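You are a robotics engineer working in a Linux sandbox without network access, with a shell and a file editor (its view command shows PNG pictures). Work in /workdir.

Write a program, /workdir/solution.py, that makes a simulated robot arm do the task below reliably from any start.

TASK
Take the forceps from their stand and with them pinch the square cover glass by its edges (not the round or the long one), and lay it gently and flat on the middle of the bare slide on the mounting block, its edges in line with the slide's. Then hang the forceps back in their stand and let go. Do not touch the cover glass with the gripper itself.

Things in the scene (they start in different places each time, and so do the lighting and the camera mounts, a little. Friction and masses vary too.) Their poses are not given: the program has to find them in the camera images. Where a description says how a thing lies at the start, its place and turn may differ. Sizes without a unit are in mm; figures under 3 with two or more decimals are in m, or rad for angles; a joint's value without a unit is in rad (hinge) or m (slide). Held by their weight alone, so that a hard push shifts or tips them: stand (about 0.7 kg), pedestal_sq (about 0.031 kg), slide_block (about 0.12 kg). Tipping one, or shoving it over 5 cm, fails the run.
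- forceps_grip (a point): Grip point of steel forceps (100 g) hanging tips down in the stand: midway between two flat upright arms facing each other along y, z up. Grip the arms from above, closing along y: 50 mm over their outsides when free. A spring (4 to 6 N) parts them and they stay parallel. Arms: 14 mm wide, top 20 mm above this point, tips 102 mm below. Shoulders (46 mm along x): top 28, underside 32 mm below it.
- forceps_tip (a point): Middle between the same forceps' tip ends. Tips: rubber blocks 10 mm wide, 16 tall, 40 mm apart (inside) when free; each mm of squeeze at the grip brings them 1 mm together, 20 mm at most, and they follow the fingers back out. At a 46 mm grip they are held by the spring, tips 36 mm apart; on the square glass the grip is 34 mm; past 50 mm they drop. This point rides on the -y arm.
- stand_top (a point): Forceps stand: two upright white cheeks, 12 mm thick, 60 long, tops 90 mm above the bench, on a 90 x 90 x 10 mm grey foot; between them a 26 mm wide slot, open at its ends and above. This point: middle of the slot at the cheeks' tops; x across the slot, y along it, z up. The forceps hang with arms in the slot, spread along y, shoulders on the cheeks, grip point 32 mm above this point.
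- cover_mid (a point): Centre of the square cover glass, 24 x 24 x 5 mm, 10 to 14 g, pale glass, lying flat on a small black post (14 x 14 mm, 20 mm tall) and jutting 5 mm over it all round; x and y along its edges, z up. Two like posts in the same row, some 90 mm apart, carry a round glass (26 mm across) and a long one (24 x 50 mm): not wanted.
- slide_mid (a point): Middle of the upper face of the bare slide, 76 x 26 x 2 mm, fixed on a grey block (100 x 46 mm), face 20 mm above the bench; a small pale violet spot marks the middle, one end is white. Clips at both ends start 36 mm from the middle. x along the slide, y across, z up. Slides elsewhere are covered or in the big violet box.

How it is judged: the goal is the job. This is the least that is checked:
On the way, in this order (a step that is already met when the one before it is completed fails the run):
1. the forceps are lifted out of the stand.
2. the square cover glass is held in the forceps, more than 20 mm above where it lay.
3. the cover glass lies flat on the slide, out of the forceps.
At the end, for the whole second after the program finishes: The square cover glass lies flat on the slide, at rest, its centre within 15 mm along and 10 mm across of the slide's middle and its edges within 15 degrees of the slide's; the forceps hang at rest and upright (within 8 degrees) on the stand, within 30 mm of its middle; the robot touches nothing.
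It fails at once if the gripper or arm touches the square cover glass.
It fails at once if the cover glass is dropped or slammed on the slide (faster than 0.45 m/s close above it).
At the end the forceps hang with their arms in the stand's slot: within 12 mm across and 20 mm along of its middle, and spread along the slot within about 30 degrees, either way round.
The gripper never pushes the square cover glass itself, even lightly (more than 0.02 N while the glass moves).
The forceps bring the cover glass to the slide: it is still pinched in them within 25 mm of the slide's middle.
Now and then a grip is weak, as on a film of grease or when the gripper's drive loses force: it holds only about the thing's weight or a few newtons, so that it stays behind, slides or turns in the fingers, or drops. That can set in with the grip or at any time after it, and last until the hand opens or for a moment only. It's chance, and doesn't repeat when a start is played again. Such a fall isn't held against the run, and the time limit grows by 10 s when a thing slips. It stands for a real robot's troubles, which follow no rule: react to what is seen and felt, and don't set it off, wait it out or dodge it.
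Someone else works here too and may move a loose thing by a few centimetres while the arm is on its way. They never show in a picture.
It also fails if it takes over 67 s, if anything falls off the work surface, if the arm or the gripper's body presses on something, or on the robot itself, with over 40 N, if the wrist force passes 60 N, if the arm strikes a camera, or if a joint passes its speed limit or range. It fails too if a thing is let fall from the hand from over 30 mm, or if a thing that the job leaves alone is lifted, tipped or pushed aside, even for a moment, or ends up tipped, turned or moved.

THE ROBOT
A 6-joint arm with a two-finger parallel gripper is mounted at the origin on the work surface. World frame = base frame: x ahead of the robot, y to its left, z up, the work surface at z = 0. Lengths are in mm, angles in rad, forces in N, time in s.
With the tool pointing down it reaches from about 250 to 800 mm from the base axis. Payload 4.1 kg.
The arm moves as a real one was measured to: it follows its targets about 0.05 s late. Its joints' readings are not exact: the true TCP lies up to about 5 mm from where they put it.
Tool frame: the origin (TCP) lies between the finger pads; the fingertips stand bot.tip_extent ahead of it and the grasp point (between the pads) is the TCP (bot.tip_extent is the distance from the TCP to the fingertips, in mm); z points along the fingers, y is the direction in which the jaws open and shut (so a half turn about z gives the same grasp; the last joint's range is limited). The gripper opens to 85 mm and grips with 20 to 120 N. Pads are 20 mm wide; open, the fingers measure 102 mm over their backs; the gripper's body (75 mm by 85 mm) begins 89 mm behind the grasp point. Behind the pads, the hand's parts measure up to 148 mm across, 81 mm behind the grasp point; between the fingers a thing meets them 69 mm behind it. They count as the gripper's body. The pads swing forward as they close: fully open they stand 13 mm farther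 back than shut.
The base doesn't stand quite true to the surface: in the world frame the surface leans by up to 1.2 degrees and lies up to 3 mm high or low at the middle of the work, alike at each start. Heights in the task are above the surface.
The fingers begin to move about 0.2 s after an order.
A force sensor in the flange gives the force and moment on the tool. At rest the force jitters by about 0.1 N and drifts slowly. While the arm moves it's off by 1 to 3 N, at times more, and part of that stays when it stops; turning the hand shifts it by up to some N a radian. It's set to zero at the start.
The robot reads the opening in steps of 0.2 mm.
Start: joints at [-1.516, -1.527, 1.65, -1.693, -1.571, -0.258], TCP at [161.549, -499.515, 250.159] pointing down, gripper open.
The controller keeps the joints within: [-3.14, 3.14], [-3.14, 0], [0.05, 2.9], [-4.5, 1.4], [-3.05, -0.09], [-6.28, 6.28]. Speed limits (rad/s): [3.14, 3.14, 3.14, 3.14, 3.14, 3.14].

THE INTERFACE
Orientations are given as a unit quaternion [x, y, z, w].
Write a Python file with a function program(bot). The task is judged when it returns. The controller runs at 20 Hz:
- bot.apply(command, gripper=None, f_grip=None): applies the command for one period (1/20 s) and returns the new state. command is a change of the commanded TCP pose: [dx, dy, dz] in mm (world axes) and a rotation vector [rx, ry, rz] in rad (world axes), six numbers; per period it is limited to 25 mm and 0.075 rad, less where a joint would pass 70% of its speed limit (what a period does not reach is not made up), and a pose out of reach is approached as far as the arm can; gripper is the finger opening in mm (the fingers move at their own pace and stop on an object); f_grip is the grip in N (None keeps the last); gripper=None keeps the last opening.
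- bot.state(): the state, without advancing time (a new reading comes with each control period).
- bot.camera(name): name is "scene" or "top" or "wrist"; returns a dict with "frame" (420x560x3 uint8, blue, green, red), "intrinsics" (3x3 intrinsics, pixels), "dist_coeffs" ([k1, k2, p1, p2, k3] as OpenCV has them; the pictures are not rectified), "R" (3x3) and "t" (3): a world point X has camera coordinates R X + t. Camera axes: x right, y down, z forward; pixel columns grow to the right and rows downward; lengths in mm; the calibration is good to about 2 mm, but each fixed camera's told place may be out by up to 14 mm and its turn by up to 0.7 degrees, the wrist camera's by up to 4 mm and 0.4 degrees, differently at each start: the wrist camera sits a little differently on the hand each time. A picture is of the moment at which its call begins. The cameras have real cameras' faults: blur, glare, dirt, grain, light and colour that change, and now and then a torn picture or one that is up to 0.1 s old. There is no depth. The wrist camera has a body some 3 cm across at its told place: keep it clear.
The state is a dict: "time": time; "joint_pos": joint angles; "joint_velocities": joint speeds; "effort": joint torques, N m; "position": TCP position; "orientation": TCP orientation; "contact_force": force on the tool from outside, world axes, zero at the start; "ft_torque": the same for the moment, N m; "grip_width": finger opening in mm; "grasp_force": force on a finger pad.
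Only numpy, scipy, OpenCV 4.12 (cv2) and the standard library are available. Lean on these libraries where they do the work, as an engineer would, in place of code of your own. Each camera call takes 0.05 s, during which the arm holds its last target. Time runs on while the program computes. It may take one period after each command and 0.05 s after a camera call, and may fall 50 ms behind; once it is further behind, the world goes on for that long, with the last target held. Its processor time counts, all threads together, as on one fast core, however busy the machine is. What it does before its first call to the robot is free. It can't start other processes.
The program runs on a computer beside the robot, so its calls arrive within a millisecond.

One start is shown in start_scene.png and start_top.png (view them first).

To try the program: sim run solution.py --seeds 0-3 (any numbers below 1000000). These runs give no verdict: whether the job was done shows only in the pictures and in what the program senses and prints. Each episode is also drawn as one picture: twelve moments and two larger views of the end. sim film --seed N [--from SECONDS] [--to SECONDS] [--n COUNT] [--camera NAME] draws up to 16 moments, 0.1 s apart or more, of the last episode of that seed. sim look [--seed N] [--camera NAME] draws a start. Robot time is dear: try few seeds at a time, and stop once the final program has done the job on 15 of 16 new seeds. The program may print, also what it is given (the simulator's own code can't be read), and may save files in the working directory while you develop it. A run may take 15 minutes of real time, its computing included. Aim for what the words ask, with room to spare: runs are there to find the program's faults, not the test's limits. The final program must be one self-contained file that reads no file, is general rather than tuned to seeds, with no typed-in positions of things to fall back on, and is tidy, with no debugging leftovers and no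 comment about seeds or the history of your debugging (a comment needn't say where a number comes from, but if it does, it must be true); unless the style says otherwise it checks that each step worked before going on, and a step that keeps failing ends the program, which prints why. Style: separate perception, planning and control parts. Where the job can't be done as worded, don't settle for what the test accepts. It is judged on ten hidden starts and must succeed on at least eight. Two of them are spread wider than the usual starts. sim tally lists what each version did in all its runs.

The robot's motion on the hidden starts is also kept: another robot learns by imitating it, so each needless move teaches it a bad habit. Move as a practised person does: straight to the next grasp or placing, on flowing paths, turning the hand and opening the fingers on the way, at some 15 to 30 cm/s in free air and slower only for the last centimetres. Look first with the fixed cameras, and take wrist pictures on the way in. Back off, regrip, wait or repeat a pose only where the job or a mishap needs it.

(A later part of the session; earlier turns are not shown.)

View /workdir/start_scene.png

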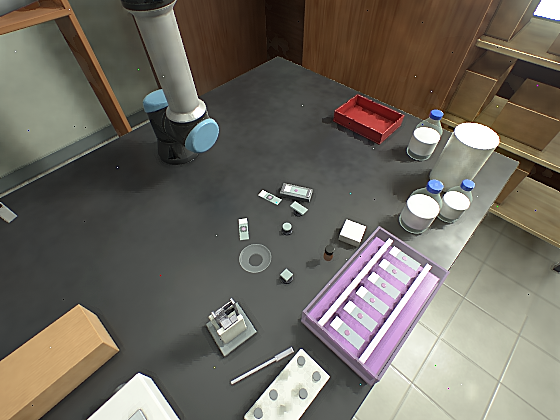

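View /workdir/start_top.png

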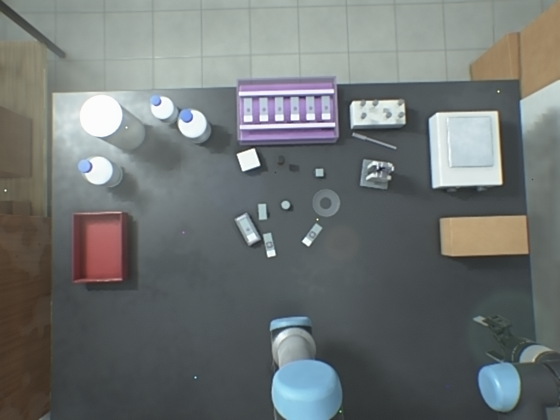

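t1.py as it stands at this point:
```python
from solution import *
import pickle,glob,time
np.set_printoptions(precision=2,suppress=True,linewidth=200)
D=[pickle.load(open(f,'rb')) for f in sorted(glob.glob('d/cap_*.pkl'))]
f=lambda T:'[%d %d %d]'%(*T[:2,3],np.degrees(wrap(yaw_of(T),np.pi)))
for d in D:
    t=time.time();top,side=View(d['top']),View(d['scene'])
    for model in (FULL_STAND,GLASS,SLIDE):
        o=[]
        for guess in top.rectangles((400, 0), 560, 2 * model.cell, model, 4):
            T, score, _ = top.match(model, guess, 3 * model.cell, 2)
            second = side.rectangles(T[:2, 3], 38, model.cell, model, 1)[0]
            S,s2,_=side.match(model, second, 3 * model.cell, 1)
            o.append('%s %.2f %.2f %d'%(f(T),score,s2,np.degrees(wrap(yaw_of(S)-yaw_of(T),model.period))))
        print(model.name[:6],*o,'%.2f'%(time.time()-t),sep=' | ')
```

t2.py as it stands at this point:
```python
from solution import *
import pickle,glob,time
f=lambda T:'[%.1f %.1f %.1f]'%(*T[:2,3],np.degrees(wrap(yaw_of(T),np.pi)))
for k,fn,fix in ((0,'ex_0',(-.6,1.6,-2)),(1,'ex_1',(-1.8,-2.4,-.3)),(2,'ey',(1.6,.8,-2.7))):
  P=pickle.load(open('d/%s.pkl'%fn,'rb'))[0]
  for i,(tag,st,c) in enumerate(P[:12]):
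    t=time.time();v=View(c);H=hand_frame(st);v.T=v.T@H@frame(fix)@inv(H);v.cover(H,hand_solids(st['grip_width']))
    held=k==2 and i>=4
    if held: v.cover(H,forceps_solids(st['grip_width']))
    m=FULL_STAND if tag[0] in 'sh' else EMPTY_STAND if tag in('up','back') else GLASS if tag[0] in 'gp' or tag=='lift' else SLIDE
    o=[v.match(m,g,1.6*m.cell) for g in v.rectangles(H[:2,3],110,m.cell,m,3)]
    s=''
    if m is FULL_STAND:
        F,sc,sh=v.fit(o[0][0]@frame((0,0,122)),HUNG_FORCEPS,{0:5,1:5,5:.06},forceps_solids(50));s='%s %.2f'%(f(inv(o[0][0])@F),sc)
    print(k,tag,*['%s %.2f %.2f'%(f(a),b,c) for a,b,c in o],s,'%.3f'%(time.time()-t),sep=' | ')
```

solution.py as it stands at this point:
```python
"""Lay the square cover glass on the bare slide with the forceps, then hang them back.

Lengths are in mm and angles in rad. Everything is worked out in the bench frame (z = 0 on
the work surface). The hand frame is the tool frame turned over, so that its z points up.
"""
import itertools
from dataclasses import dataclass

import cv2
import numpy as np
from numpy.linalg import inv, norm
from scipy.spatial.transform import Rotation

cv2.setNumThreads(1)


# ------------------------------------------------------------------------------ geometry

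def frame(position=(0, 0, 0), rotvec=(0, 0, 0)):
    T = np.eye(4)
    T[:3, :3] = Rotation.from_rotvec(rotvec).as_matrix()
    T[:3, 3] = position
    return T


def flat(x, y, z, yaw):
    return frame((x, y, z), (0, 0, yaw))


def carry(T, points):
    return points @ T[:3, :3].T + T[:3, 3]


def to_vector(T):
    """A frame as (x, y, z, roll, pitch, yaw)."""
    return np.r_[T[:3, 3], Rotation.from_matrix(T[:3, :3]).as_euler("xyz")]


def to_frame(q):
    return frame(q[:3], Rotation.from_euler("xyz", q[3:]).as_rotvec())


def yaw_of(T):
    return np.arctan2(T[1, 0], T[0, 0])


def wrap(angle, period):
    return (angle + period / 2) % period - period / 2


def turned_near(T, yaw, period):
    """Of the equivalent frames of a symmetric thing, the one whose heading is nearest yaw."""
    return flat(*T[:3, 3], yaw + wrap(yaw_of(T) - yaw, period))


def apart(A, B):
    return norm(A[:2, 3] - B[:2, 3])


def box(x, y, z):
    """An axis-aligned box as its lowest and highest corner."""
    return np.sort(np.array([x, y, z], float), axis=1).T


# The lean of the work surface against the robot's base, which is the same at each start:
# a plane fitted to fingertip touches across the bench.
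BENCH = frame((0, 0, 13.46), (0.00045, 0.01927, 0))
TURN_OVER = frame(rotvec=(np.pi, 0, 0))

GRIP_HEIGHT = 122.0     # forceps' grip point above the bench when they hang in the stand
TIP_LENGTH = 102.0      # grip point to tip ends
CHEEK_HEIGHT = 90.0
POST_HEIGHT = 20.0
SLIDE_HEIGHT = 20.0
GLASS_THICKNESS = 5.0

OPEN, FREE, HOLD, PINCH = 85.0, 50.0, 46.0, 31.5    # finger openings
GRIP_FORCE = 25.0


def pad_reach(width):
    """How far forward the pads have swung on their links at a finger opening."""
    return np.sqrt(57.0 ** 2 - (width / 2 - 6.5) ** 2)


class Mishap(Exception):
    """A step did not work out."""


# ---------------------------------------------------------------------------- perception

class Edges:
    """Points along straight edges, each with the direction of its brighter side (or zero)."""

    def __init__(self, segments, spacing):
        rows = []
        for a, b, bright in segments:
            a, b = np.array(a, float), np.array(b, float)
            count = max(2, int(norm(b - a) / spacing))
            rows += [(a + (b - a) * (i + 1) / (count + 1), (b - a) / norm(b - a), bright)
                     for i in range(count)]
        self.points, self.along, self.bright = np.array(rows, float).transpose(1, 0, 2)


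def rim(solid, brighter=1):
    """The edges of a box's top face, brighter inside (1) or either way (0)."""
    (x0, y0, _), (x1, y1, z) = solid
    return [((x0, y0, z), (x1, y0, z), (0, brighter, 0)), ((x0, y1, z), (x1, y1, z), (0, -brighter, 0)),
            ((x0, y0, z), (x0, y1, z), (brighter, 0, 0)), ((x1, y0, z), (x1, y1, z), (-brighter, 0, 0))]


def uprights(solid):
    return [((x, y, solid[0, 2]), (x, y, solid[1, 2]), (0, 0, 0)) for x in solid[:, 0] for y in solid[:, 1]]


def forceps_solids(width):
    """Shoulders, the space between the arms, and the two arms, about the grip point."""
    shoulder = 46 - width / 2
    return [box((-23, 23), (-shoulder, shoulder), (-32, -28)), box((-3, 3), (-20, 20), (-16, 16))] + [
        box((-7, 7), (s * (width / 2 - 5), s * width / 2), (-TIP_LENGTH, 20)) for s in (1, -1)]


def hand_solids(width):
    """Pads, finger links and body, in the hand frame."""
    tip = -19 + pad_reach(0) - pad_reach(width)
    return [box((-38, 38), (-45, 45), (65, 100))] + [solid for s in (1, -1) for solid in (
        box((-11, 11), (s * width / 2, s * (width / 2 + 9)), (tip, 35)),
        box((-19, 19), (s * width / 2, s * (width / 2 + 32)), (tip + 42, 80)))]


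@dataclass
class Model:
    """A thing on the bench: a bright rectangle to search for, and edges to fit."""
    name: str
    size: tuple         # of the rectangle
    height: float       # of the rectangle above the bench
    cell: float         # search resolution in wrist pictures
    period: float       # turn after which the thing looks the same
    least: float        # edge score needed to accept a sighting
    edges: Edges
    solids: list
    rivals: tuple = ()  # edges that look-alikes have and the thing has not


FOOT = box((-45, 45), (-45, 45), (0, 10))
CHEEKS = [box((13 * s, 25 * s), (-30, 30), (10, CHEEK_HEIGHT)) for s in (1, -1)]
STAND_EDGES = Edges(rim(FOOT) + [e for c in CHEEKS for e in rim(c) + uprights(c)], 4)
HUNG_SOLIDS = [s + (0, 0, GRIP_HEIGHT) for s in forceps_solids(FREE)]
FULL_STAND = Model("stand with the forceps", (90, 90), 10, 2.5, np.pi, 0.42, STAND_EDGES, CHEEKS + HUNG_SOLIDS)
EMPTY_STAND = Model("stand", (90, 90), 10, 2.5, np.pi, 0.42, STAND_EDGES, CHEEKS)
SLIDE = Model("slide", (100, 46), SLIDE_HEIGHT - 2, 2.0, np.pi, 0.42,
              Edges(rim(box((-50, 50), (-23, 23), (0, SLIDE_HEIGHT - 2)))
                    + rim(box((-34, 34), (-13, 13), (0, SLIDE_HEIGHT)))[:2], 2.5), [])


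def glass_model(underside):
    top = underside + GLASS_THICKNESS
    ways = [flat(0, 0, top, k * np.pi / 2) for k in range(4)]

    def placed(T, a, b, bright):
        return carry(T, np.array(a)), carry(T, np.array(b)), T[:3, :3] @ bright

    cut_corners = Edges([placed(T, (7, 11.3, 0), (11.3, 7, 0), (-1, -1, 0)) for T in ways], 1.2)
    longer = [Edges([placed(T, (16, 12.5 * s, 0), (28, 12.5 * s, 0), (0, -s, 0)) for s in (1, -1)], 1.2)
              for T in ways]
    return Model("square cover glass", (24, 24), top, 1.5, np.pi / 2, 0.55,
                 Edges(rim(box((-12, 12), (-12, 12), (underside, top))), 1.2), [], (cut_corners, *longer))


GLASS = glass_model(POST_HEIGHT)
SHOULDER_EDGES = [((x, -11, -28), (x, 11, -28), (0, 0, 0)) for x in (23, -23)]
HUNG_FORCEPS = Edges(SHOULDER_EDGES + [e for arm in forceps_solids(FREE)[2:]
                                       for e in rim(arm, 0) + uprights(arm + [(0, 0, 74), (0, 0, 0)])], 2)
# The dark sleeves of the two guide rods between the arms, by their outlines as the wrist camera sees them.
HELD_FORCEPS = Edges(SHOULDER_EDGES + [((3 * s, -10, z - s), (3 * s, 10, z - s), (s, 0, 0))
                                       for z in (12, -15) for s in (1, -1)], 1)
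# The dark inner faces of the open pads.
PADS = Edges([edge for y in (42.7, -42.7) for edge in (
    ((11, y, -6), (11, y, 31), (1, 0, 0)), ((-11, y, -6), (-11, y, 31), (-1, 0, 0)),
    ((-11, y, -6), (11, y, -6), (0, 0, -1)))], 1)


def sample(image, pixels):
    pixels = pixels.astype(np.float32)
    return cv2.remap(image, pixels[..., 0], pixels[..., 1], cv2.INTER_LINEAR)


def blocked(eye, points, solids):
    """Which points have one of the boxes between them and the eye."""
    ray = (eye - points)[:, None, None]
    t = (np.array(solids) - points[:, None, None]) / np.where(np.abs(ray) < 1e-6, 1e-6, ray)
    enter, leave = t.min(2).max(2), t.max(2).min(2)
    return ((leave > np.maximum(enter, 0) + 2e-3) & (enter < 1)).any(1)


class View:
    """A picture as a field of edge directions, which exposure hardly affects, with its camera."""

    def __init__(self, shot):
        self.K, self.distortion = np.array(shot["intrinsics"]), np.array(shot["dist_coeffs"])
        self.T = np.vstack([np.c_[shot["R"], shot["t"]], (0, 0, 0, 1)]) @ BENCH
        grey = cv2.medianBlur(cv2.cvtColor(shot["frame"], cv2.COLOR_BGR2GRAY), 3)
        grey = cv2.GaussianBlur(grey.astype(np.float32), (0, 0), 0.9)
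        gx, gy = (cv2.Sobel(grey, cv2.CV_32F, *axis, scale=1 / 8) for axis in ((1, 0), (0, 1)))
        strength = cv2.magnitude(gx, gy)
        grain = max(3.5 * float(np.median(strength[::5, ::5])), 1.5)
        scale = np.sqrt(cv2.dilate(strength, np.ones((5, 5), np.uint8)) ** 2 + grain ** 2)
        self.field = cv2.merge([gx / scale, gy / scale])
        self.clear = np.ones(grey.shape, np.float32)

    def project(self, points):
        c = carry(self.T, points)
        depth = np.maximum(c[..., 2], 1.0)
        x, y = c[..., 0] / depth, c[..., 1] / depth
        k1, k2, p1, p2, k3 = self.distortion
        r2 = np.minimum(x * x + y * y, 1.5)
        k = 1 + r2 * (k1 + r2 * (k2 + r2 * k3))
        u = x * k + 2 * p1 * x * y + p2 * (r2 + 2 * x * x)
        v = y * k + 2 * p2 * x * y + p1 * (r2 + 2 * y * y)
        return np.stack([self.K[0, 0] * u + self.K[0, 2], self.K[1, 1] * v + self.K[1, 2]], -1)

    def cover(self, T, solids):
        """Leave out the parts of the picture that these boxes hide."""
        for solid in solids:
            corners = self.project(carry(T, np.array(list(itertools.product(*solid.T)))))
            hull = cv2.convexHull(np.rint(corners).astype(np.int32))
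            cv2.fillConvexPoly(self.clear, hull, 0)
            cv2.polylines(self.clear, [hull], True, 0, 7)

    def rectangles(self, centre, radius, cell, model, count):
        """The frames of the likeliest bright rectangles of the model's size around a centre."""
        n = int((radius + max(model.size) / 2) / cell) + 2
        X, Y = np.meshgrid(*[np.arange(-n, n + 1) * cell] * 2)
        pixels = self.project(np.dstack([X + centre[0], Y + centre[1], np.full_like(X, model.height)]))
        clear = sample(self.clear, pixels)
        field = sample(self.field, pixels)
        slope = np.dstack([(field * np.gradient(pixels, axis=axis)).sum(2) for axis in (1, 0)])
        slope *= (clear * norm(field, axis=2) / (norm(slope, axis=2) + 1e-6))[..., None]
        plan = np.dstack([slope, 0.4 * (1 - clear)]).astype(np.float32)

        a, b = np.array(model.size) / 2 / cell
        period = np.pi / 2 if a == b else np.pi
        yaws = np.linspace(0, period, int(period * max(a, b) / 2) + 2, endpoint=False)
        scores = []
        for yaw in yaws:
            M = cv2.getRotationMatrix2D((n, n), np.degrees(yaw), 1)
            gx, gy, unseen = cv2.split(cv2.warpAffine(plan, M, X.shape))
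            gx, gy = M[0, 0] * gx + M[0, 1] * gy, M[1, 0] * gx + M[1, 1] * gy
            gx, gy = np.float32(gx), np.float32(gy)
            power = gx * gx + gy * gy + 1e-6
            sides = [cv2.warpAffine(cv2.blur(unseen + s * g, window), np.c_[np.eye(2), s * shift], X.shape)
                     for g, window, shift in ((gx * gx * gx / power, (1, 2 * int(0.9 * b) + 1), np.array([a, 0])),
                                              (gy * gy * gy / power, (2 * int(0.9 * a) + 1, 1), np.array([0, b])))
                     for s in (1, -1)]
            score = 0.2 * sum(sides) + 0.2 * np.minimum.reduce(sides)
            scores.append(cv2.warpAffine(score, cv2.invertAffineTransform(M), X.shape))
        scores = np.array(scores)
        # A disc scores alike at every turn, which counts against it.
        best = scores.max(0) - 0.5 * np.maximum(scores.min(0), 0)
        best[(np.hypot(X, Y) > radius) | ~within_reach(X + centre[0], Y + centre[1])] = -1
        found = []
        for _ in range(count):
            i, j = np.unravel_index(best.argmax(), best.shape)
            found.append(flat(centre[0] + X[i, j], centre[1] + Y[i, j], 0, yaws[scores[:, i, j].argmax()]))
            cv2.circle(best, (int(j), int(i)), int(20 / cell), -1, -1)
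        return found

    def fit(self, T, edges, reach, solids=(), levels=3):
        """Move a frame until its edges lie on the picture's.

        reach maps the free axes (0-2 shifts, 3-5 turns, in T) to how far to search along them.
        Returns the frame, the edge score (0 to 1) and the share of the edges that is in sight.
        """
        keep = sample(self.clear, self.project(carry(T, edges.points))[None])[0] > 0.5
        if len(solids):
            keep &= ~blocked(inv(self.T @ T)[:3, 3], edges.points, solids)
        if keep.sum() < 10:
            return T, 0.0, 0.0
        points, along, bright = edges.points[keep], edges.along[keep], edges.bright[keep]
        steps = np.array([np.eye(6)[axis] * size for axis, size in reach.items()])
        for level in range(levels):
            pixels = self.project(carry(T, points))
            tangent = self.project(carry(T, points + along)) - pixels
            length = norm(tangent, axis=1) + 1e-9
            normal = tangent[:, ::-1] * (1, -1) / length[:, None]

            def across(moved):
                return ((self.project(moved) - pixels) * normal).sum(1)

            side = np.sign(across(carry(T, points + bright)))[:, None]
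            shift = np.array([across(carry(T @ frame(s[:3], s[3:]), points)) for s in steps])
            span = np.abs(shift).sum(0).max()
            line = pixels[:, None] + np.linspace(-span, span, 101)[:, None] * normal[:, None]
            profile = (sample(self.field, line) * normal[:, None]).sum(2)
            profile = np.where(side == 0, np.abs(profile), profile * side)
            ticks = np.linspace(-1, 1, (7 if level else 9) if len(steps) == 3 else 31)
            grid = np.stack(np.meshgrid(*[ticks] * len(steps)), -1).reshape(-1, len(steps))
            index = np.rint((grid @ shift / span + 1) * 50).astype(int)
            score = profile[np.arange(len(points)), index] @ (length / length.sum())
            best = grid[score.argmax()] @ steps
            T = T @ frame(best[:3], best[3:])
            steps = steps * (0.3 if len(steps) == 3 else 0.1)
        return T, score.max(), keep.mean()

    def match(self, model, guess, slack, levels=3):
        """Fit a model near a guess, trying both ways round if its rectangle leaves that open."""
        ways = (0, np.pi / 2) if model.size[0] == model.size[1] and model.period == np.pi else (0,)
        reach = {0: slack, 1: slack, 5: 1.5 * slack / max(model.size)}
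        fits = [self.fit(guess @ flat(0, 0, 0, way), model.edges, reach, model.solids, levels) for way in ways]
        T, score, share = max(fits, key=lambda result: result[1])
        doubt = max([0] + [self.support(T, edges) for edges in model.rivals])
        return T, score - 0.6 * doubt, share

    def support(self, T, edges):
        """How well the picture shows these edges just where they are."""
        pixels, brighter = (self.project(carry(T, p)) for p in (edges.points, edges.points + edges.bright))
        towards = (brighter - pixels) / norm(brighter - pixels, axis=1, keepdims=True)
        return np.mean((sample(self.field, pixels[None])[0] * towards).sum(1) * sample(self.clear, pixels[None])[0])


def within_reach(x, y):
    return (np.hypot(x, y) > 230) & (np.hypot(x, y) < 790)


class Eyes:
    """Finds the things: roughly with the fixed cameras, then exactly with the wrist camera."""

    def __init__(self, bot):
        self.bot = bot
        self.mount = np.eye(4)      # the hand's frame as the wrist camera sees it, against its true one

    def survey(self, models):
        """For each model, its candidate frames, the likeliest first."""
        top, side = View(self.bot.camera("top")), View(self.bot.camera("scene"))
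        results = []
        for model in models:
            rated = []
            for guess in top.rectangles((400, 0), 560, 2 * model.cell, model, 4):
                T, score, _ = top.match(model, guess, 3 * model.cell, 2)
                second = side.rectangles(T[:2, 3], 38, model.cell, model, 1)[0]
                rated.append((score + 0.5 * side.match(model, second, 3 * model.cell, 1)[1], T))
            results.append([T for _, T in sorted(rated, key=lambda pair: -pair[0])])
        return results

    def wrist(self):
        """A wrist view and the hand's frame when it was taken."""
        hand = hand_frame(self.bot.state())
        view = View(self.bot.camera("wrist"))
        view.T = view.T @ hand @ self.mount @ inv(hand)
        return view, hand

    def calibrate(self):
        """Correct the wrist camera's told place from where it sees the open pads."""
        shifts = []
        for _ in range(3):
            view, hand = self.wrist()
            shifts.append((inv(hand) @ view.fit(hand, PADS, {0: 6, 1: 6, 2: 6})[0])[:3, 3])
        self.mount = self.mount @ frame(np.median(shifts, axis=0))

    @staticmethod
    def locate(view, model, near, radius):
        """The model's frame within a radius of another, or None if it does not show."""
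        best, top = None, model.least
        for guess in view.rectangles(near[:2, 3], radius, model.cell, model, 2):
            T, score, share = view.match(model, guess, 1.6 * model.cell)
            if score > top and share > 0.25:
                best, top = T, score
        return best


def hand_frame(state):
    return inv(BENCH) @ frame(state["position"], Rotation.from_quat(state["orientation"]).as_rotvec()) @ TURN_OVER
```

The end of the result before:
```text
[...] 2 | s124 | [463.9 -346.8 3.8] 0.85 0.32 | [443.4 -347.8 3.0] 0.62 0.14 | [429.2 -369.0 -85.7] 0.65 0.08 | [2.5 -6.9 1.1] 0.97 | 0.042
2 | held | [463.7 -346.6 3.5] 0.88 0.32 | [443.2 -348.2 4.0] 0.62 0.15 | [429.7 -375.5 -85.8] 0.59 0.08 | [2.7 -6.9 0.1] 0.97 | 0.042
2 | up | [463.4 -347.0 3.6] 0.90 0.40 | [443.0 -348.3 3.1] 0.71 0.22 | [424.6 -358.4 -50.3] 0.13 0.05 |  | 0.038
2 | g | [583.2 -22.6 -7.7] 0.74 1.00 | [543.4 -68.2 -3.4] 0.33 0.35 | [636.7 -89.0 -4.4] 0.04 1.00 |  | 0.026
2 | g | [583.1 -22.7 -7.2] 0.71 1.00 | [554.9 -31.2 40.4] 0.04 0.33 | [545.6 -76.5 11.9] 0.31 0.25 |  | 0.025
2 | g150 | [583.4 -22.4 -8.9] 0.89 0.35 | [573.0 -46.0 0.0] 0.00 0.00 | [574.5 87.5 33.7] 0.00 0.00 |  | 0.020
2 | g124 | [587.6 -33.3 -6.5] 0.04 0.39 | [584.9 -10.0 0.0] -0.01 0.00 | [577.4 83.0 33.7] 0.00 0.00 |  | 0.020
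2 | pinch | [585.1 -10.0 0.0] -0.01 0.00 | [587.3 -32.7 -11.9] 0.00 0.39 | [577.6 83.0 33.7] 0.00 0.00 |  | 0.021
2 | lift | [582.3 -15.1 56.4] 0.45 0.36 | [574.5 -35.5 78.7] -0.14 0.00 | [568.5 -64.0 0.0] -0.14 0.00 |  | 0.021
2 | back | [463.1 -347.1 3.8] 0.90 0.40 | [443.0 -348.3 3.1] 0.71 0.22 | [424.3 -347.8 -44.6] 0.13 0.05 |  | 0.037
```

```bash
cd /workdir; python3 - <<'E'
s=open('solution.py').read()
s=s.replace("(cut_corners, *longer))","([cut_corners], longer))")
s=s.replace("rivals: tuple = ()  # edges that look-alikes have and the thing has not","rivals: tuple = ()  # groups of edges that look-alikes have and the thing has not")
s=s.replace('''max([0] + [self.support(T, edges) for edges in model.rivals])
        return T, score - 0.6 * doubt''','''sum(max([0] + [self.support(T, edges) for edges in group]) for group in model.rivals)
        return T, score - 0.35 * doubt''')
s=s.replace('''    return [box((-38, 38), (-45, 45), (65, 100))] + [solid for s in (1, -1) for solid in (
        box((-11, 11), (s * width / 2, s * (width / 2 + 9)), (tip, 35)),
        box((-19, 19), (s * width / 2, s * (width / 2 + 32)), (tip + 42, 80)))]''','''    return [box((-19, 19), (-45, 45), (68, 100))] + [solid for s in (1, -1) for solid in (
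        box((-11, 11), (s * width / 2, s * (width / 2 + 9)), (tip, tip + 42)),
        box((-17, 17), (s * (width / 2 + 2), s * (width / 2 + 30)), (tip + 44, 70)),
        box((-19, 19), (s * 15, s * (width / 2 + 5)), (tip + 62, 80)))]''')
open('solution.py','w').write(s)
s=open('t2.py').read()
s=s.replace("(-.6,1.6,-2)","(-.6,-1.6,2)").replace("(-1.8,-2.4,-.3)","(-1.8,2.4,.3)").replace("(1.6,.8,-2.7)","(1.6,-.8,2.7)")
s=s.replace("    print(k","    im=c['frame'].copy();im[...,2][v.clear==0]//=2;ims.append(im)\n    print(k").replace("f=lambda","ims=[]\nf=lambda")
s+="cv2.imwrite('a.png',np.vstack([np.hstack([ims[i] for i in r]) for r in ((3,15,23),(28,31,34))]))\n"
open('t2.py','w').write(s)
E
python3 t1.py | grep square; python3 t2.py
```

View /workdir/a.png

```text
square | [602 -57 -2] 0.58 0.54 -1 | [442 -70 49] 0.26 0.22 2 | [401 -41 49] 0.29 0.16 6 | [495 -27 0] 0.43 0.47 -45 | 0.32
square | [617 147 0] 0.51 0.53 0 | [396 389 -16] 0.28 0.21 1 | [396 121 37] 0.28 0.02 17 | [358 88 36] 0.28 -0.02 -16 | 0.26
square | [684 172 16] 0.53 0.55 6 | [389 66 15] 0.30 0.27 -4 | [435 -111 19] 0.28 0.29 -1 | [435 82 15] 0.25 0.22 2 | 0.24
square | [583 -28 -9] 0.54 0.56 5 | [637 -93 -8] 0.46 0.44 8 | [374 76 18] 0.22 0.24 0 | [380 -84 40] 0.22 0.22 4 | 0.25
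square | [424 -181 -1] 0.53 0.54 -6 | [429 -67 47] 0.26 0.34 -3 | [410 34 13] 0.25 0.30 -2 | [457 50 13] 0.24 0.27 4 | 0.23
square | [412 34 1] 0.28 0.24 5 | [554 -117 37] 0.54 0.56 7 | [461 41 1] 0.26 0.22 5 | [466 -88 39] 0.26 0.33 1 | 0.23
square | [412 139 0] 0.53 0.17 40 | [462 -93 33] 0.31 0.37 7 | [461 108 36] 0.28 0.26 1 | [510 -255 0] 0.25 0.24 -14 | 0.23
square | [644 -34 30] 0.55 0.58 0 | [443 -79 27] 0.25 0.37 1 | [379 80 21] 0.25 0.33 1 | [569 -84 1] 0.47 0.43 -1 | 0.24
square | [666 55 -3] 0.45 0.53 3 | [474 -72 33] 0.21 0.31 7 | [552 82 -1] 0.41 0.43 -43 | [418 54 27] 0.17 0.23 1 | 0.27
square | [538 15 0] 0.55 0.56 -8 | [423 -98 17] 0.29 0.18 1 | [431 49 27] 0.29 0.20 -2 | [474 73 26] 0.29 0.19 -3 | 0.24
square | [610 -6 48] 0.56 0.58 3 | [568 -94 0] 0.44 0.46 -22 | [458 73 17] 0.20 0.23 1 | [535 50 -8] 0.12 0.14 4 | 0.24
square | [467 -18 4] 0.52 0.55 3 | [439 96 39] 0.27 0.28 1 | [396 -123 31] 0.28 0.36 1 | [401 64 37] 0.29 0.36 -3 | 0.23
square | [476 115 34] 0.54 0.41 0 | [475 -106 45] 0.29 0.32 3 | [394 74 36] 0.29 0.30 -2 | [436 -72 48] 0.27 0.19 -3 | 0.24
square | [543 127 -8] 0.49 0.52 -2 | [502 259 45] 0.31 0.22 2 | [441 -48 49] 0.27 0.33 2 | [422 92 30] 0.26 0.22 0 | 0.25
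0 | s300 | [427.6 309.6 -25.1] 0.66 0.61 | [416.1 283.3 -23.0] 0.27 0.70 | [372.6 405.5 41.1] 0.12 0.44 | [2.0 2.2 -3.9] 0.34 | 0.068
0 | s240 | [427.6 309.1 -25.0] 0.63 0.53 | [372.1 404.5 -45.3] 0.26 0.13 | [367.9 341.2 -31.3] 0.18 0.47 | [1.1 3.5 4.7] 0.37 | 0.056
0 | s200 | [417.5 313.4 -24.9] 0.31 0.52 | [375.0 336.1 -30.0] 0.23 0.36 | [353.3 379.0 -89.7] 0.15 0.17 | [5.4 2.2 -1.8] 0.22 | 0.055
0 | s165 | [331.8 343.7 16.4] 0.09 0.10 | [419.1 312.9 -25.0] 0.22 0.49 | [347.4 365.0 -10.9] 0.24 0.08 | [-0.0 0.0 0.0] 0.00 | 0.043
0 | soff | [427.1 309.7 -25.1] 0.56 0.67 | [317.9 472.1 -87.9] 0.16 0.12 | [404.3 466.4 3.0] 0.11 0.57 | [-0.5 -2.1 2.1] 0.34 | 0.058
0 | g200 | [596.8 -61.3 -7.5] 0.58 1.00 | [517.7 -97.8 15.3] 0.41 0.66 | [497.3 -59.4 0.0] -0.06 0.00 |  | 0.027
0 | g122 | [596.0 -61.5 -6.0] 0.53 1.00 | [534.8 -102.9 0.0] -0.02 0.00 | [546.8 -122.4 0.0] -0.06 0.00 |  | 0.025
0 | g80 | [596.5 -61.8 -5.7] 0.56 1.00 | [505.6 -82.5 0.0] 0.00 0.00 | [495.1 -138.0 0.0] 0.00 0.00 |  | 0.025
0 | l200 | [480.1 -121.2 15.3] 0.76 1.00 | [404.8 -66.7 -30.2] 0.40 0.39 | [375.0 -127.4 -79.6] 0.19 0.11 |  | 0.075
0 | l122 | [480.6 -121.1 15.3] 0.73 0.95 | [385.8 -152.9 70.2] 0.00 0.00 | [393.8 -172.9 -87.8] 0.00 0.00 |  | 0.070
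0 | w50 | [480.6 -121.1 15.3] 0.71 0.93 | [385.8 -151.0 70.2] 0.00 0.00 | [391.8 -171.0 -26.3] 0.00 0.00 |  | 0.073
0 | w46 | [480.6 -121.1 15.4] 0.71 0.92 | [385.8 -150.9 70.2] 0.00 0.00 | [391.8 -170.9 79.0] 0.00 0.00 |  | 0.079
1 | s300 | [496.5 -201.6 23.2] 0.69 0.70 | [520.9 -191.4 -66.7] 0.24 0.72 | [505.9 -222.7 24.8] 0.27 0.70 | [-3.1 3.8 -0.3] 0.65 | 0.079
1 | s240 | [496.7 -201.1 23.1] 0.68 0.63 | [518.0 -193.0 22.5] 0.26 0.70 | [423.4 -87.8 30.5] 0.24 0.59 | [-3.4 3.6 1.1] 0.64 | 0.079
1 | s200 | [418.1 -263.3 -86.6] 0.21 0.23 | [496.6 -200.8 22.9] 0.67 0.63 | [446.5 -252.8 -68.5] 0.24 0.41 | [0.0 0.0 0.0] 0.00 | 0.055
1 | s165 | [496.7 -200.7 23.0] 0.69 0.62 | [429.0 -258.9 21.0] 0.50 0.16 | [407.3 -232.2 24.5] 0.43 0.12 | [-3.2 3.4 -1.5] 0.65 | 0.054
1 | soff | [381.1 -171.0 -68.2] 0.18 0.48 | [326.2 -160.4 60.2] 0.11 0.16 | [384.3 -215.9 -1.5] 0.23 0.27 | [-6.7 -5.7 -3.1] 0.26 | 0.050
1 | g200 | [633.1 126.2 0.0] 0.84 1.00 | [646.7 202.3 31.3] 0.27 1.00 | [595.9 213.9 31.6] 0.23 0.95 |  | 0.030
1 | g122 | [633.0 126.1 0.3] 0.87 1.00 | [627.0 233.7 31.9] 0.28 1.00 | [615.1 183.2 33.0] 0.28 1.00 |  | 0.032
1 | g80 | [633.1 125.9 0.0] 0.91 1.00 | [522.6 123.5 0.0] -0.01 0.00 | [522.6 45.5 0.0] -0.00 0.00 |  | 0.029
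1 | l200 | [442.1 368.5 -6.6] 0.85 1.00 | [352.6 363.0 -90.0] 0.16 0.58 | [322.1 408.0 74.2] 0.12 0.08 |  | 0.078
1 | l122 | [441.8 368.5 -6.5] 0.84 1.00 | [353.3 372.6 79.3] 0.73 0.12 | [343.8 359.0 -87.8] 0.00 0.00 |  | 0.073
1 | w50 | [441.8 368.5 -6.4] 0.84 1.00 | [353.2 370.6 79.9] 0.71 0.12 | [345.8 395.1 -83.4] 0.00 0.00 |  | 0.072
1 | w46 | [352.9 370.7 79.2] 0.69 0.12 | [441.8 368.5 -6.4] 0.83 0.99 | [350.3 390.9 -81.2] 0.62 0.10 |  | 0.076
2 | s | [464.3 -345.5 3.9] 0.79 0.56 | [442.4 -347.3 3.5] 0.30 0.52 | [431.6 -448.8 -3.5] 0.14 0.59 | [-1.1 -0.7 1.9] 0.57 | 0.067
2 | s170 | [453.3 -346.5 -85.6] 0.29 0.63 | [387.0 -356.8 -1.0] 0.29 0.21 | [369.6 -358.5 37.0] 0.18 0.12 | [-4.9 -6.7 -4.4] 0.36 | 0.052
2 | s124 | [444.5 -347.1 3.9] 0.40 0.40 | [372.7 -331.4 11.6] 0.39 0.05 | [373.0 -362.5 -17.3] 0.40 0.07 | [-4.6 -4.5 -4.8] 0.59 | 0.044
2 | held | [444.0 -347.1 4.2] 0.48 0.28 | [376.5 -384.2 -1.1] 0.55 0.04 | [464.4 -345.1 4.0] 0.77 0.38 | [2.8 -7.0 -0.5] 0.56 | 0.050
2 | up | [463.8 -345.5 4.1] 0.91 0.41 | [443.6 -347.0 3.8] 0.70 0.23 | [406.7 -348.2 0.0] 0.00 0.00 |  | 0.040
2 | g | [583.7 -20.8 -7.6] 0.80 1.00 | [544.2 -69.2 5.0] 0.30 0.35 | [509.5 -92.0 0.0] 0.00 0.00 |  | 0.029
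2 | g | [583.8 -20.9 -7.6] 0.79 1.00 | [525.3 -108.0 0.0] 0.40 0.39 | [532.9 -77.8 79.4] 0.61 0.21 |  | 0.030
2 | g150 | [584.8 -20.5 -8.7] 0.91 0.36 | [571.5 -50.5 0.0] -0.08 0.00 | [550.5 78.5 45.0] -0.05 0.00 |  | 0.024
2 | g124 | [584.7 -20.2 81.4] 0.96 0.26 | [551.9 77.0 45.0] -0.03 0.00 | [577.4 -46.0 0.0] -0.02 0.00 |  | 0.022
2 | pinch | [584.8 -20.2 81.3] 0.97 0.26 | [544.6 -76.3 1.4] 0.51 0.29 | [547.5 77.0 51.8] 0.03 0.45 |  | 0.025
2 | lift | [577.8 -19.3 81.1] 0.96 0.26 | [546.4 78.0 50.2] 0.05 0.46 | [567.0 -64.0 0.0] -0.03 0.00 |  | 0.025
2 | back | [463.7 -345.5 4.1] 0.91 0.41 | [443.5 -347.0 3.7] 0.70 0.23 | [406.7 -348.2 0.0] 0.00 0.00 |  | 0.045
```

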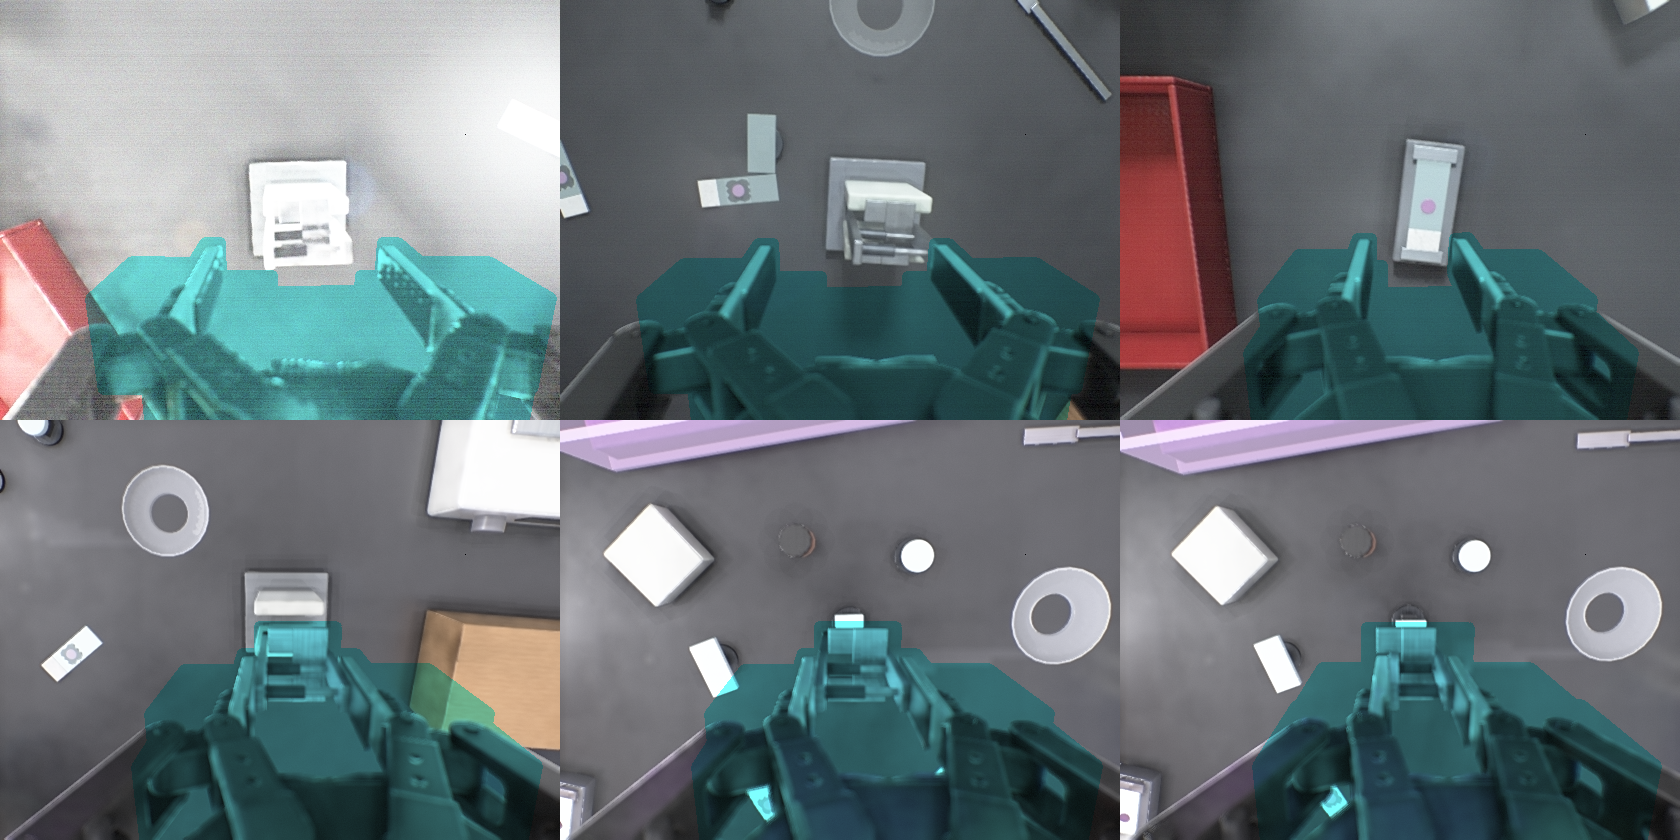

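```bash
cd /workdir; python3 - <<'E'
s=open('solution.py').read()
a=s.index('def hand_solids');b=s.index('@dataclass')
s=s[:a]+'''def hand_solids(width):
    """What the hand hides from the wrist camera: the fingers, and the linkage behind them."""
    tip = -19 + pad_reach(0) - pad_reach(width)
    return [box((-90, 19), (-110, 110), (80, 100))] + [
        box((-11, 11), (s * width / 2, s * (width / 2 + 10)), (tip, 80)) for s in (1, -1)]


'''+s[b:]
s=s.replace("0.4 * (1 - clear)","0.25 * (1 - clear)")
s=s.replace("            score = 0.2 * sum(sides) + 0.2 * np.minimum.reduce(sides)\n","            score = sum(sides) / 4 if model.solids else (sum(sides) + np.minimum.reduce(sides)) / 5\n")
s=s.replace("def rectangles(self, centre, radius, cell, model, count):","def rectangles(self, centre, radius, cell, model, count, heading=None):")
s=s.replace('''        scores = []
''','''        if heading is not None:
            yaws = yaws[np.abs(wrap(yaws - heading, period)) <= np.pi / 4]
        scores = []
''')
s=s.replace('''SLIDE_HEIGHT - 2, 2.0, np.pi''','''SLIDE_HEIGHT - 2, 2.5, np.pi''')
a=s.index('HUNG_FORCEPS =');b=s.index('# The dark inner')
s=s[:a]+'''# The dark sleeves of the two guide rods between the arms, by their outlines as seen from the wrist.
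SLEEVE_EDGES = [((3 * s, -10, z + s), (3 * s, 10, z + s), (s, 0, 0)) for z in (12, -15) for s in (1, -1)]
HELD_FORCEPS = Edges(SHOULDER_EDGES + SLEEVE_EDGES, 1)
HUNG_FORCEPS = Edges(SHOULDER_EDGES + SLEEVE_EDGES + [e for arm in forceps_solids(FREE)[2:] for e in rim(arm, 0)], 1.5)
'''+s[b:]
a=s.index('        best, top = None, model.least');b=s.index('def hand_frame')
s=s[:a]+'''        guesses = view.rectangles(near[:2, 3], radius, model.cell, model, 3, yaw_of(near))
        rough = [view.match(model, guess, 1.6 * model.cell, 1) for guess in guesses]
        T = max(rough, key=lambda fit: fit[1] * min(fit[2], 0.5))[0]
        T, score, share = view.match(model, T, model.cell)
        return T,score,share


'''+s[b:]
open('solution.py','w').write(s)
s=open('t2.py').read()
s=s.replace("o=[v.match(m,g,1.6*m.cell) for g in v.rectangles(H[:2,3],110,m.cell,m,3)]","o=[Eyes.locate(v,m,H@frame((0,0,0)) if tag!='soff' else H@frame((60,-40,0)),85)]")
s=s.replace("{0:5,1:5,5:.06},forceps_solids(50))","{0:7,1:7},levels=2)")
s=s.replace("    im=c","    if k==2 and i>=3:\n        v.clear[:]=1;F0=H@frame((0,0,-2.65-pad_reach(st['grip_width'])+pad_reach(46)));F,sc,_=v.fit(F0,HELD_FORCEPS,{0:7,4:.05},levels=2);s+=' %s %.2f'%(to_vector(inv(F0)@F).round(3),sc)\n    im=c")
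s=s.replace("f=lambda","np.set_printoptions(suppress=True)\nf=lambda")
open('t2.py','w').write(s)
E
python3 t1.py | grep -v square | cut -c1-90; python3 t2.py
```

```text
stand  | [435 310 -25] 0.62 0.57 1 | [438 -541 88] 0.30 0.22 -88 | [477 -92 18] 0.28 0.30 
slide | [485 -115 14] 0.77 0.72 1 | [456 302 63] 0.41 0.19 13 | [603 124 85] 0.33 0.18 0 |
stand  | [485 -176 22] 0.74 0.61 0 | [429 -519 -88] 0.30 0.30 88 | [430 -550 89] 0.30 0.29
slide | [428 385 -6] 0.74 0.70 0 | [425 -524 0] 0.37 0.33 0 | [652 -124 8] 0.33 0.29 -14 |
stand  | [504 165 -21] 0.72 0.58 0 | [450 -542 -90] 0.29 0.30 -89 | [412 -541 88] 0.28 0.2
slide | [421 -175 -31] 0.79 0.81 0 | [445 -550 0] 0.26 0.28 89 | [444 -519 2] 0.26 0.30 -2
stand  | [466 -351 4] 0.73 0.64 0 | [400 -558 -89] 0.28 0.28 0 | [412 283 70] 0.30 0.22 -7
slide | [419 302 -23] 0.73 0.67 3 | [490 -352 -85] 0.45 0.25 89 | [462 -327 3] 0.21 0.25 2
stand  | [374 -286 -11] 0.73 0.64 0 | [431 -536 -88] 0.35 0.30 -1 | [396 -536 88] 0.28 0.2
slide | [450 258 -31] 0.72 0.68 0 | [704 -288 -3] 0.24 0.17 -1 | [427 -543 -2] 0.32 0.28 4
stand  | [602 142 -21] 0.68 0.62 1 | [422 -535 1] 0.34 0.33 -1 | [784 -122 -5] 0.32 0.38 5
slide | [518 -180 -23] 0.70 0.79 1 | [393 -539 -1] 0.33 0.35 1 | [616 -491 -1] 0.42 0.40 1
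stand  | [445 294 -5] 0.69 0.48 -2 | [435 -551 -88] 0.29 0.28 0 | [548 -243 79] 0.31 0.30 
slide | [544 -261 -11] 0.79 0.74 0 | [430 -555 2] 0.29 0.27 88 | [471 294 87] 0.33 0.21 -5
stand  | [392 -205 -13] 0.73 0.62 -1 | [441 -545 -89] 0.32 0.21 -88 | [405 -545 0] 0.30 0.
slide | [416 257 22] 0.66 0.60 0 | [436 -521 1] 0.37 0.30 88 | [410 -522 0] 0.35 0.30 88 |
stand  | [566 -257 14] 0.68 0.63 0 | [449 -535 -88] 0.29 0.29 -89 | [412 -535 87] 0.27 0.3
slide | [496 289 28] 0.63 0.72 0 | [418 -510 -1] 0.32 0.32 1 | [443 -510 -1] 0.32 0.32 1 |
stand  | [483 238 13] 0.69 0.60 1 | [435 -553 -90] 0.30 0.26 -89 | [398 -553 -90] 0.27 0.2
slide | [485 -236 -8] 0.81 0.71 0 | [428 -528 1] 0.27 0.30 -1 | [403 -559 0] 0.28 0.29 0 |
stand  | [541 240 -18] 0.73 0.58 1 | [433 -536 -90] 0.31 0.29 -88 | [398 -536 0] 0.29 0.29
slide | [573 -165 22] 0.75 0.78 0 | [715 108 1] 0.29 0.23 5 | [428 -511 0] 0.32 0.29 0 | [
stand  | [447 295 -23] 0.67 0.63 1 | [425 -543 -89] 0.27 0.31 -88 | [784 -125 1] 0.36 0.37
slide | [415 -250 -24] 0.71 0.77 -1 | [470 286 66] 0.36 0.31 85 | [483 194 47] 0.38 0.17 -
stand  | [518 -214 -16] 0.70 0.64 0 | [435 -529 88] 0.37 0.34 -88 | [674 60 0] 0.34 0.21 -
slide | [503 400 -25] 0.74 0.67 0 | [430 -504 -1] 0.37 0.31 1 | [496 -209 72] 0.37 0.24 1 
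stand  | [583 -88 -12] 0.74 0.67 0 | [447 -535 -90] 0.31 0.32 -89 | [411 -535 88] 0.26 0.3
slide | [528 239 -34] 0.68 0.69 0 | [560 -87 78] 0.39 0.29 -12 | [442 -510 -1] 0.30 0.26 1
0 | s300 | [427.7 309.6 -25.2] 0.66 0.61 | [2.0 2.0 0.0] 0.25 | 0.050
0 | s240 | [427.6 309.2 -25.2] 0.63 0.53 | [2.0 3.2 0.0] 0.31 | 0.043
0 | s200 | [450.3 298.2 -25.7] 0.35 0.58 | [-1.2 -3.3 0.0] 0.22 | 0.043
0 | s165 | [451.0 298.3 -24.9] 0.32 0.50 | [-2.4 0.7 0.0] 0.26 | 0.043
0 | soff | [427.0 309.7 -25.3] 0.56 0.67 | [1.8 2.8 0.0] 0.30 | 0.044
0 | g200 | [596.7 -61.4 -6.9] 0.58 1.00 |  | 0.022
0 | g122 | [596.0 -61.4 -6.5] 0.53 1.00 |  | 0.021
0 | g80 | [596.4 -61.8 -6.2] 0.57 1.00 |  | 0.020
0 | l200 | [480.1 -121.2 15.2] 0.76 1.00 |  | 0.026
0 | l122 | [480.5 -121.1 15.4] 0.74 1.00 |  | 0.026
0 | w50 | [480.5 -121.2 15.4] 0.72 1.00 |  | 0.026
0 | w46 | [480.5 -121.1 15.4] 0.72 1.00 |  | 0.024
1 | s300 | [496.5 -201.6 23.2] 0.70 0.69 | [7.7 3.7 0.0] 0.38 | 0.054
1 | s240 | [496.6 -201.1 23.1] 0.68 0.63 | [-4.2 3.6 0.0] 0.50 | 0.051
1 | s200 | [496.6 -200.8 22.9] 0.67 0.63 | [-4.3 3.3 0.0] 0.54 | 0.049
1 | s165 | [496.8 -200.6 23.0] 0.69 0.62 | [3.0 3.7 0.0] 0.55 | 0.049
1 | soff | [496.8 -201.0 22.6] 0.73 0.70 | [2.6 3.4 0.0] 0.44 | 0.045
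1 | g200 | [633.1 126.2 -0.1] 0.84 1.00 |  | 0.020
1 | g122 | [633.0 126.2 0.2] 0.87 1.00 |  | 0.021
1 | g80 | [633.1 125.9 0.0] 0.91 1.00 |  | 0.021
1 | l200 | [442.1 368.5 -6.5] 0.85 1.00 |  | 0.027
1 | l122 | [441.9 368.5 -6.5] 0.84 1.00 |  | 0.026
1 | w50 | [441.8 368.5 -6.4] 0.84 1.00 |  | 0.024
1 | w46 | [441.8 368.4 -6.2] 0.84 0.94 |  | 0.023
2 | s | [464.2 -345.5 3.9] 0.80 0.55 | [-1.7 -0.6 0.0] 0.53 | 0.050
2 | s170 | [464.2 -345.3 4.1] 0.83 0.51 | [-1.6 -0.9 0.0] 0.46 | 0.056
2 | s124 | [464.4 -345.3 3.9] 0.71 0.50 | [-1.9 -0.9 0.0] 0.60 | 0.055
2 | held | [464.3 -345.1 4.1] 0.69 0.39 | [-1.8 -7.7 0.0] 0.40 [-2.007  0.     0.002  0.     0.012  0.   ] 0.53 | 0.051
2 | up | [463.8 -345.5 4.1] 0.91 0.41 |  [-2.007  0.     0.002 -0.     0.013 -0.   ] 0.55 | 0.042
2 | g | [583.7 -20.9 -7.5] 0.81 1.00 |  [-2.007 -0.     0.002  0.     0.012  0.   ] 0.54 | 0.023
2 | g | [583.7 -20.9 -7.5] 0.79 1.00 |  [-2.007 -0.     0.002  0.     0.011 -0.   ] 0.53 | 0.023
2 | g150 | [584.8 -20.4 -8.8] 0.90 0.36 |  [-2.427  0.     0.001 -0.     0.002  0.   ] 0.51 | 0.022
2 | g124 | [584.6 -20.5 81.0] 0.96 0.26 |  [-2.427  0.     0.     0.     0.002 -0.   ] 0.47 | 0.024
2 | pinch | [584.7 -20.6 81.1] 0.97 0.26 |  [-1.027  0.    -0.004 -0.    -0.045  0.   ] 0.54 | 0.024
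2 | lift | [577.8 -19.4 81.2] 0.92 0.28 |  [-1.027  0.    -0.004  0.    -0.046 -0.   ] 0.56 | 0.026
2 | back | [463.7 -345.5 4.1] 0.91 0.41 |  [-2.007  0.     0.002 -0.     0.013 -0.   ] 0.56 | 0.046
```

```bash
cd /workdir; cat > t3.py <<'E'
from solution import *
import pickle
np.set_printoptions(suppress=True,precision=1,linewidth=200)
f=lambda T:'[%.1f %.1f %.1f]'%(*T[:2,3],np.degrees(wrap(yaw_of(T),np.pi)))
tag,st,c=pickle.load(open('d/ex_0.pkl','rb'))[0][2]
v=View(c);H=hand_frame(st);v.cover(H,hand_solids(85));print([f(g) for g in v.rectangles(H[:2,3],85,2.5,FULL_STAND,6,0)])
fi=v.field[130:290,220:380];a=cv2.resize(np.dstack([fi*127+127,v.clear[130:290,220:380]*127]).astype('u1'),None,fx=5,fy=5)
ims=[a]
P=pickle.load(open('d/ey.pkl','rb'))[0]
for i in (2,6,9):
    tag,st,c=P[i];v=View(c);H=hand_frame(st);v.T=v.T@H@frame((1.6,-.8,2.7))@inv(H)
    F=H@frame((-1.7,0,-2 if i==2 else -2.65-pad_reach(st['grip_width'])+pad_reach(46)))
    Y,Z=np.meshgrid(np.arange(30,-30,-.15),np.arange(-80,40,.15))
    im=sample(c['frame'],v.project(carry(F,np.dstack([0*Y,Y,Z]))))
    for z in range(-70,40,10): cv2.putText(im,'- %d'%z,(0,int((z+80)/.15)+4),0,.4,(0,0,255))
    ims.append(im)
cv2.imwrite('a.png',np.hstack(ims))
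E
python3 t3.py
```

View /workdir/a.png

```text
['[426.3 307.6 67.5]', '[406.3 315.1 67.5]', '[453.8 295.1 67.5]', '[361.3 342.6 56.3]', '[348.8 325.1 84.4]', '[383.8 380.1 61.9]']
```

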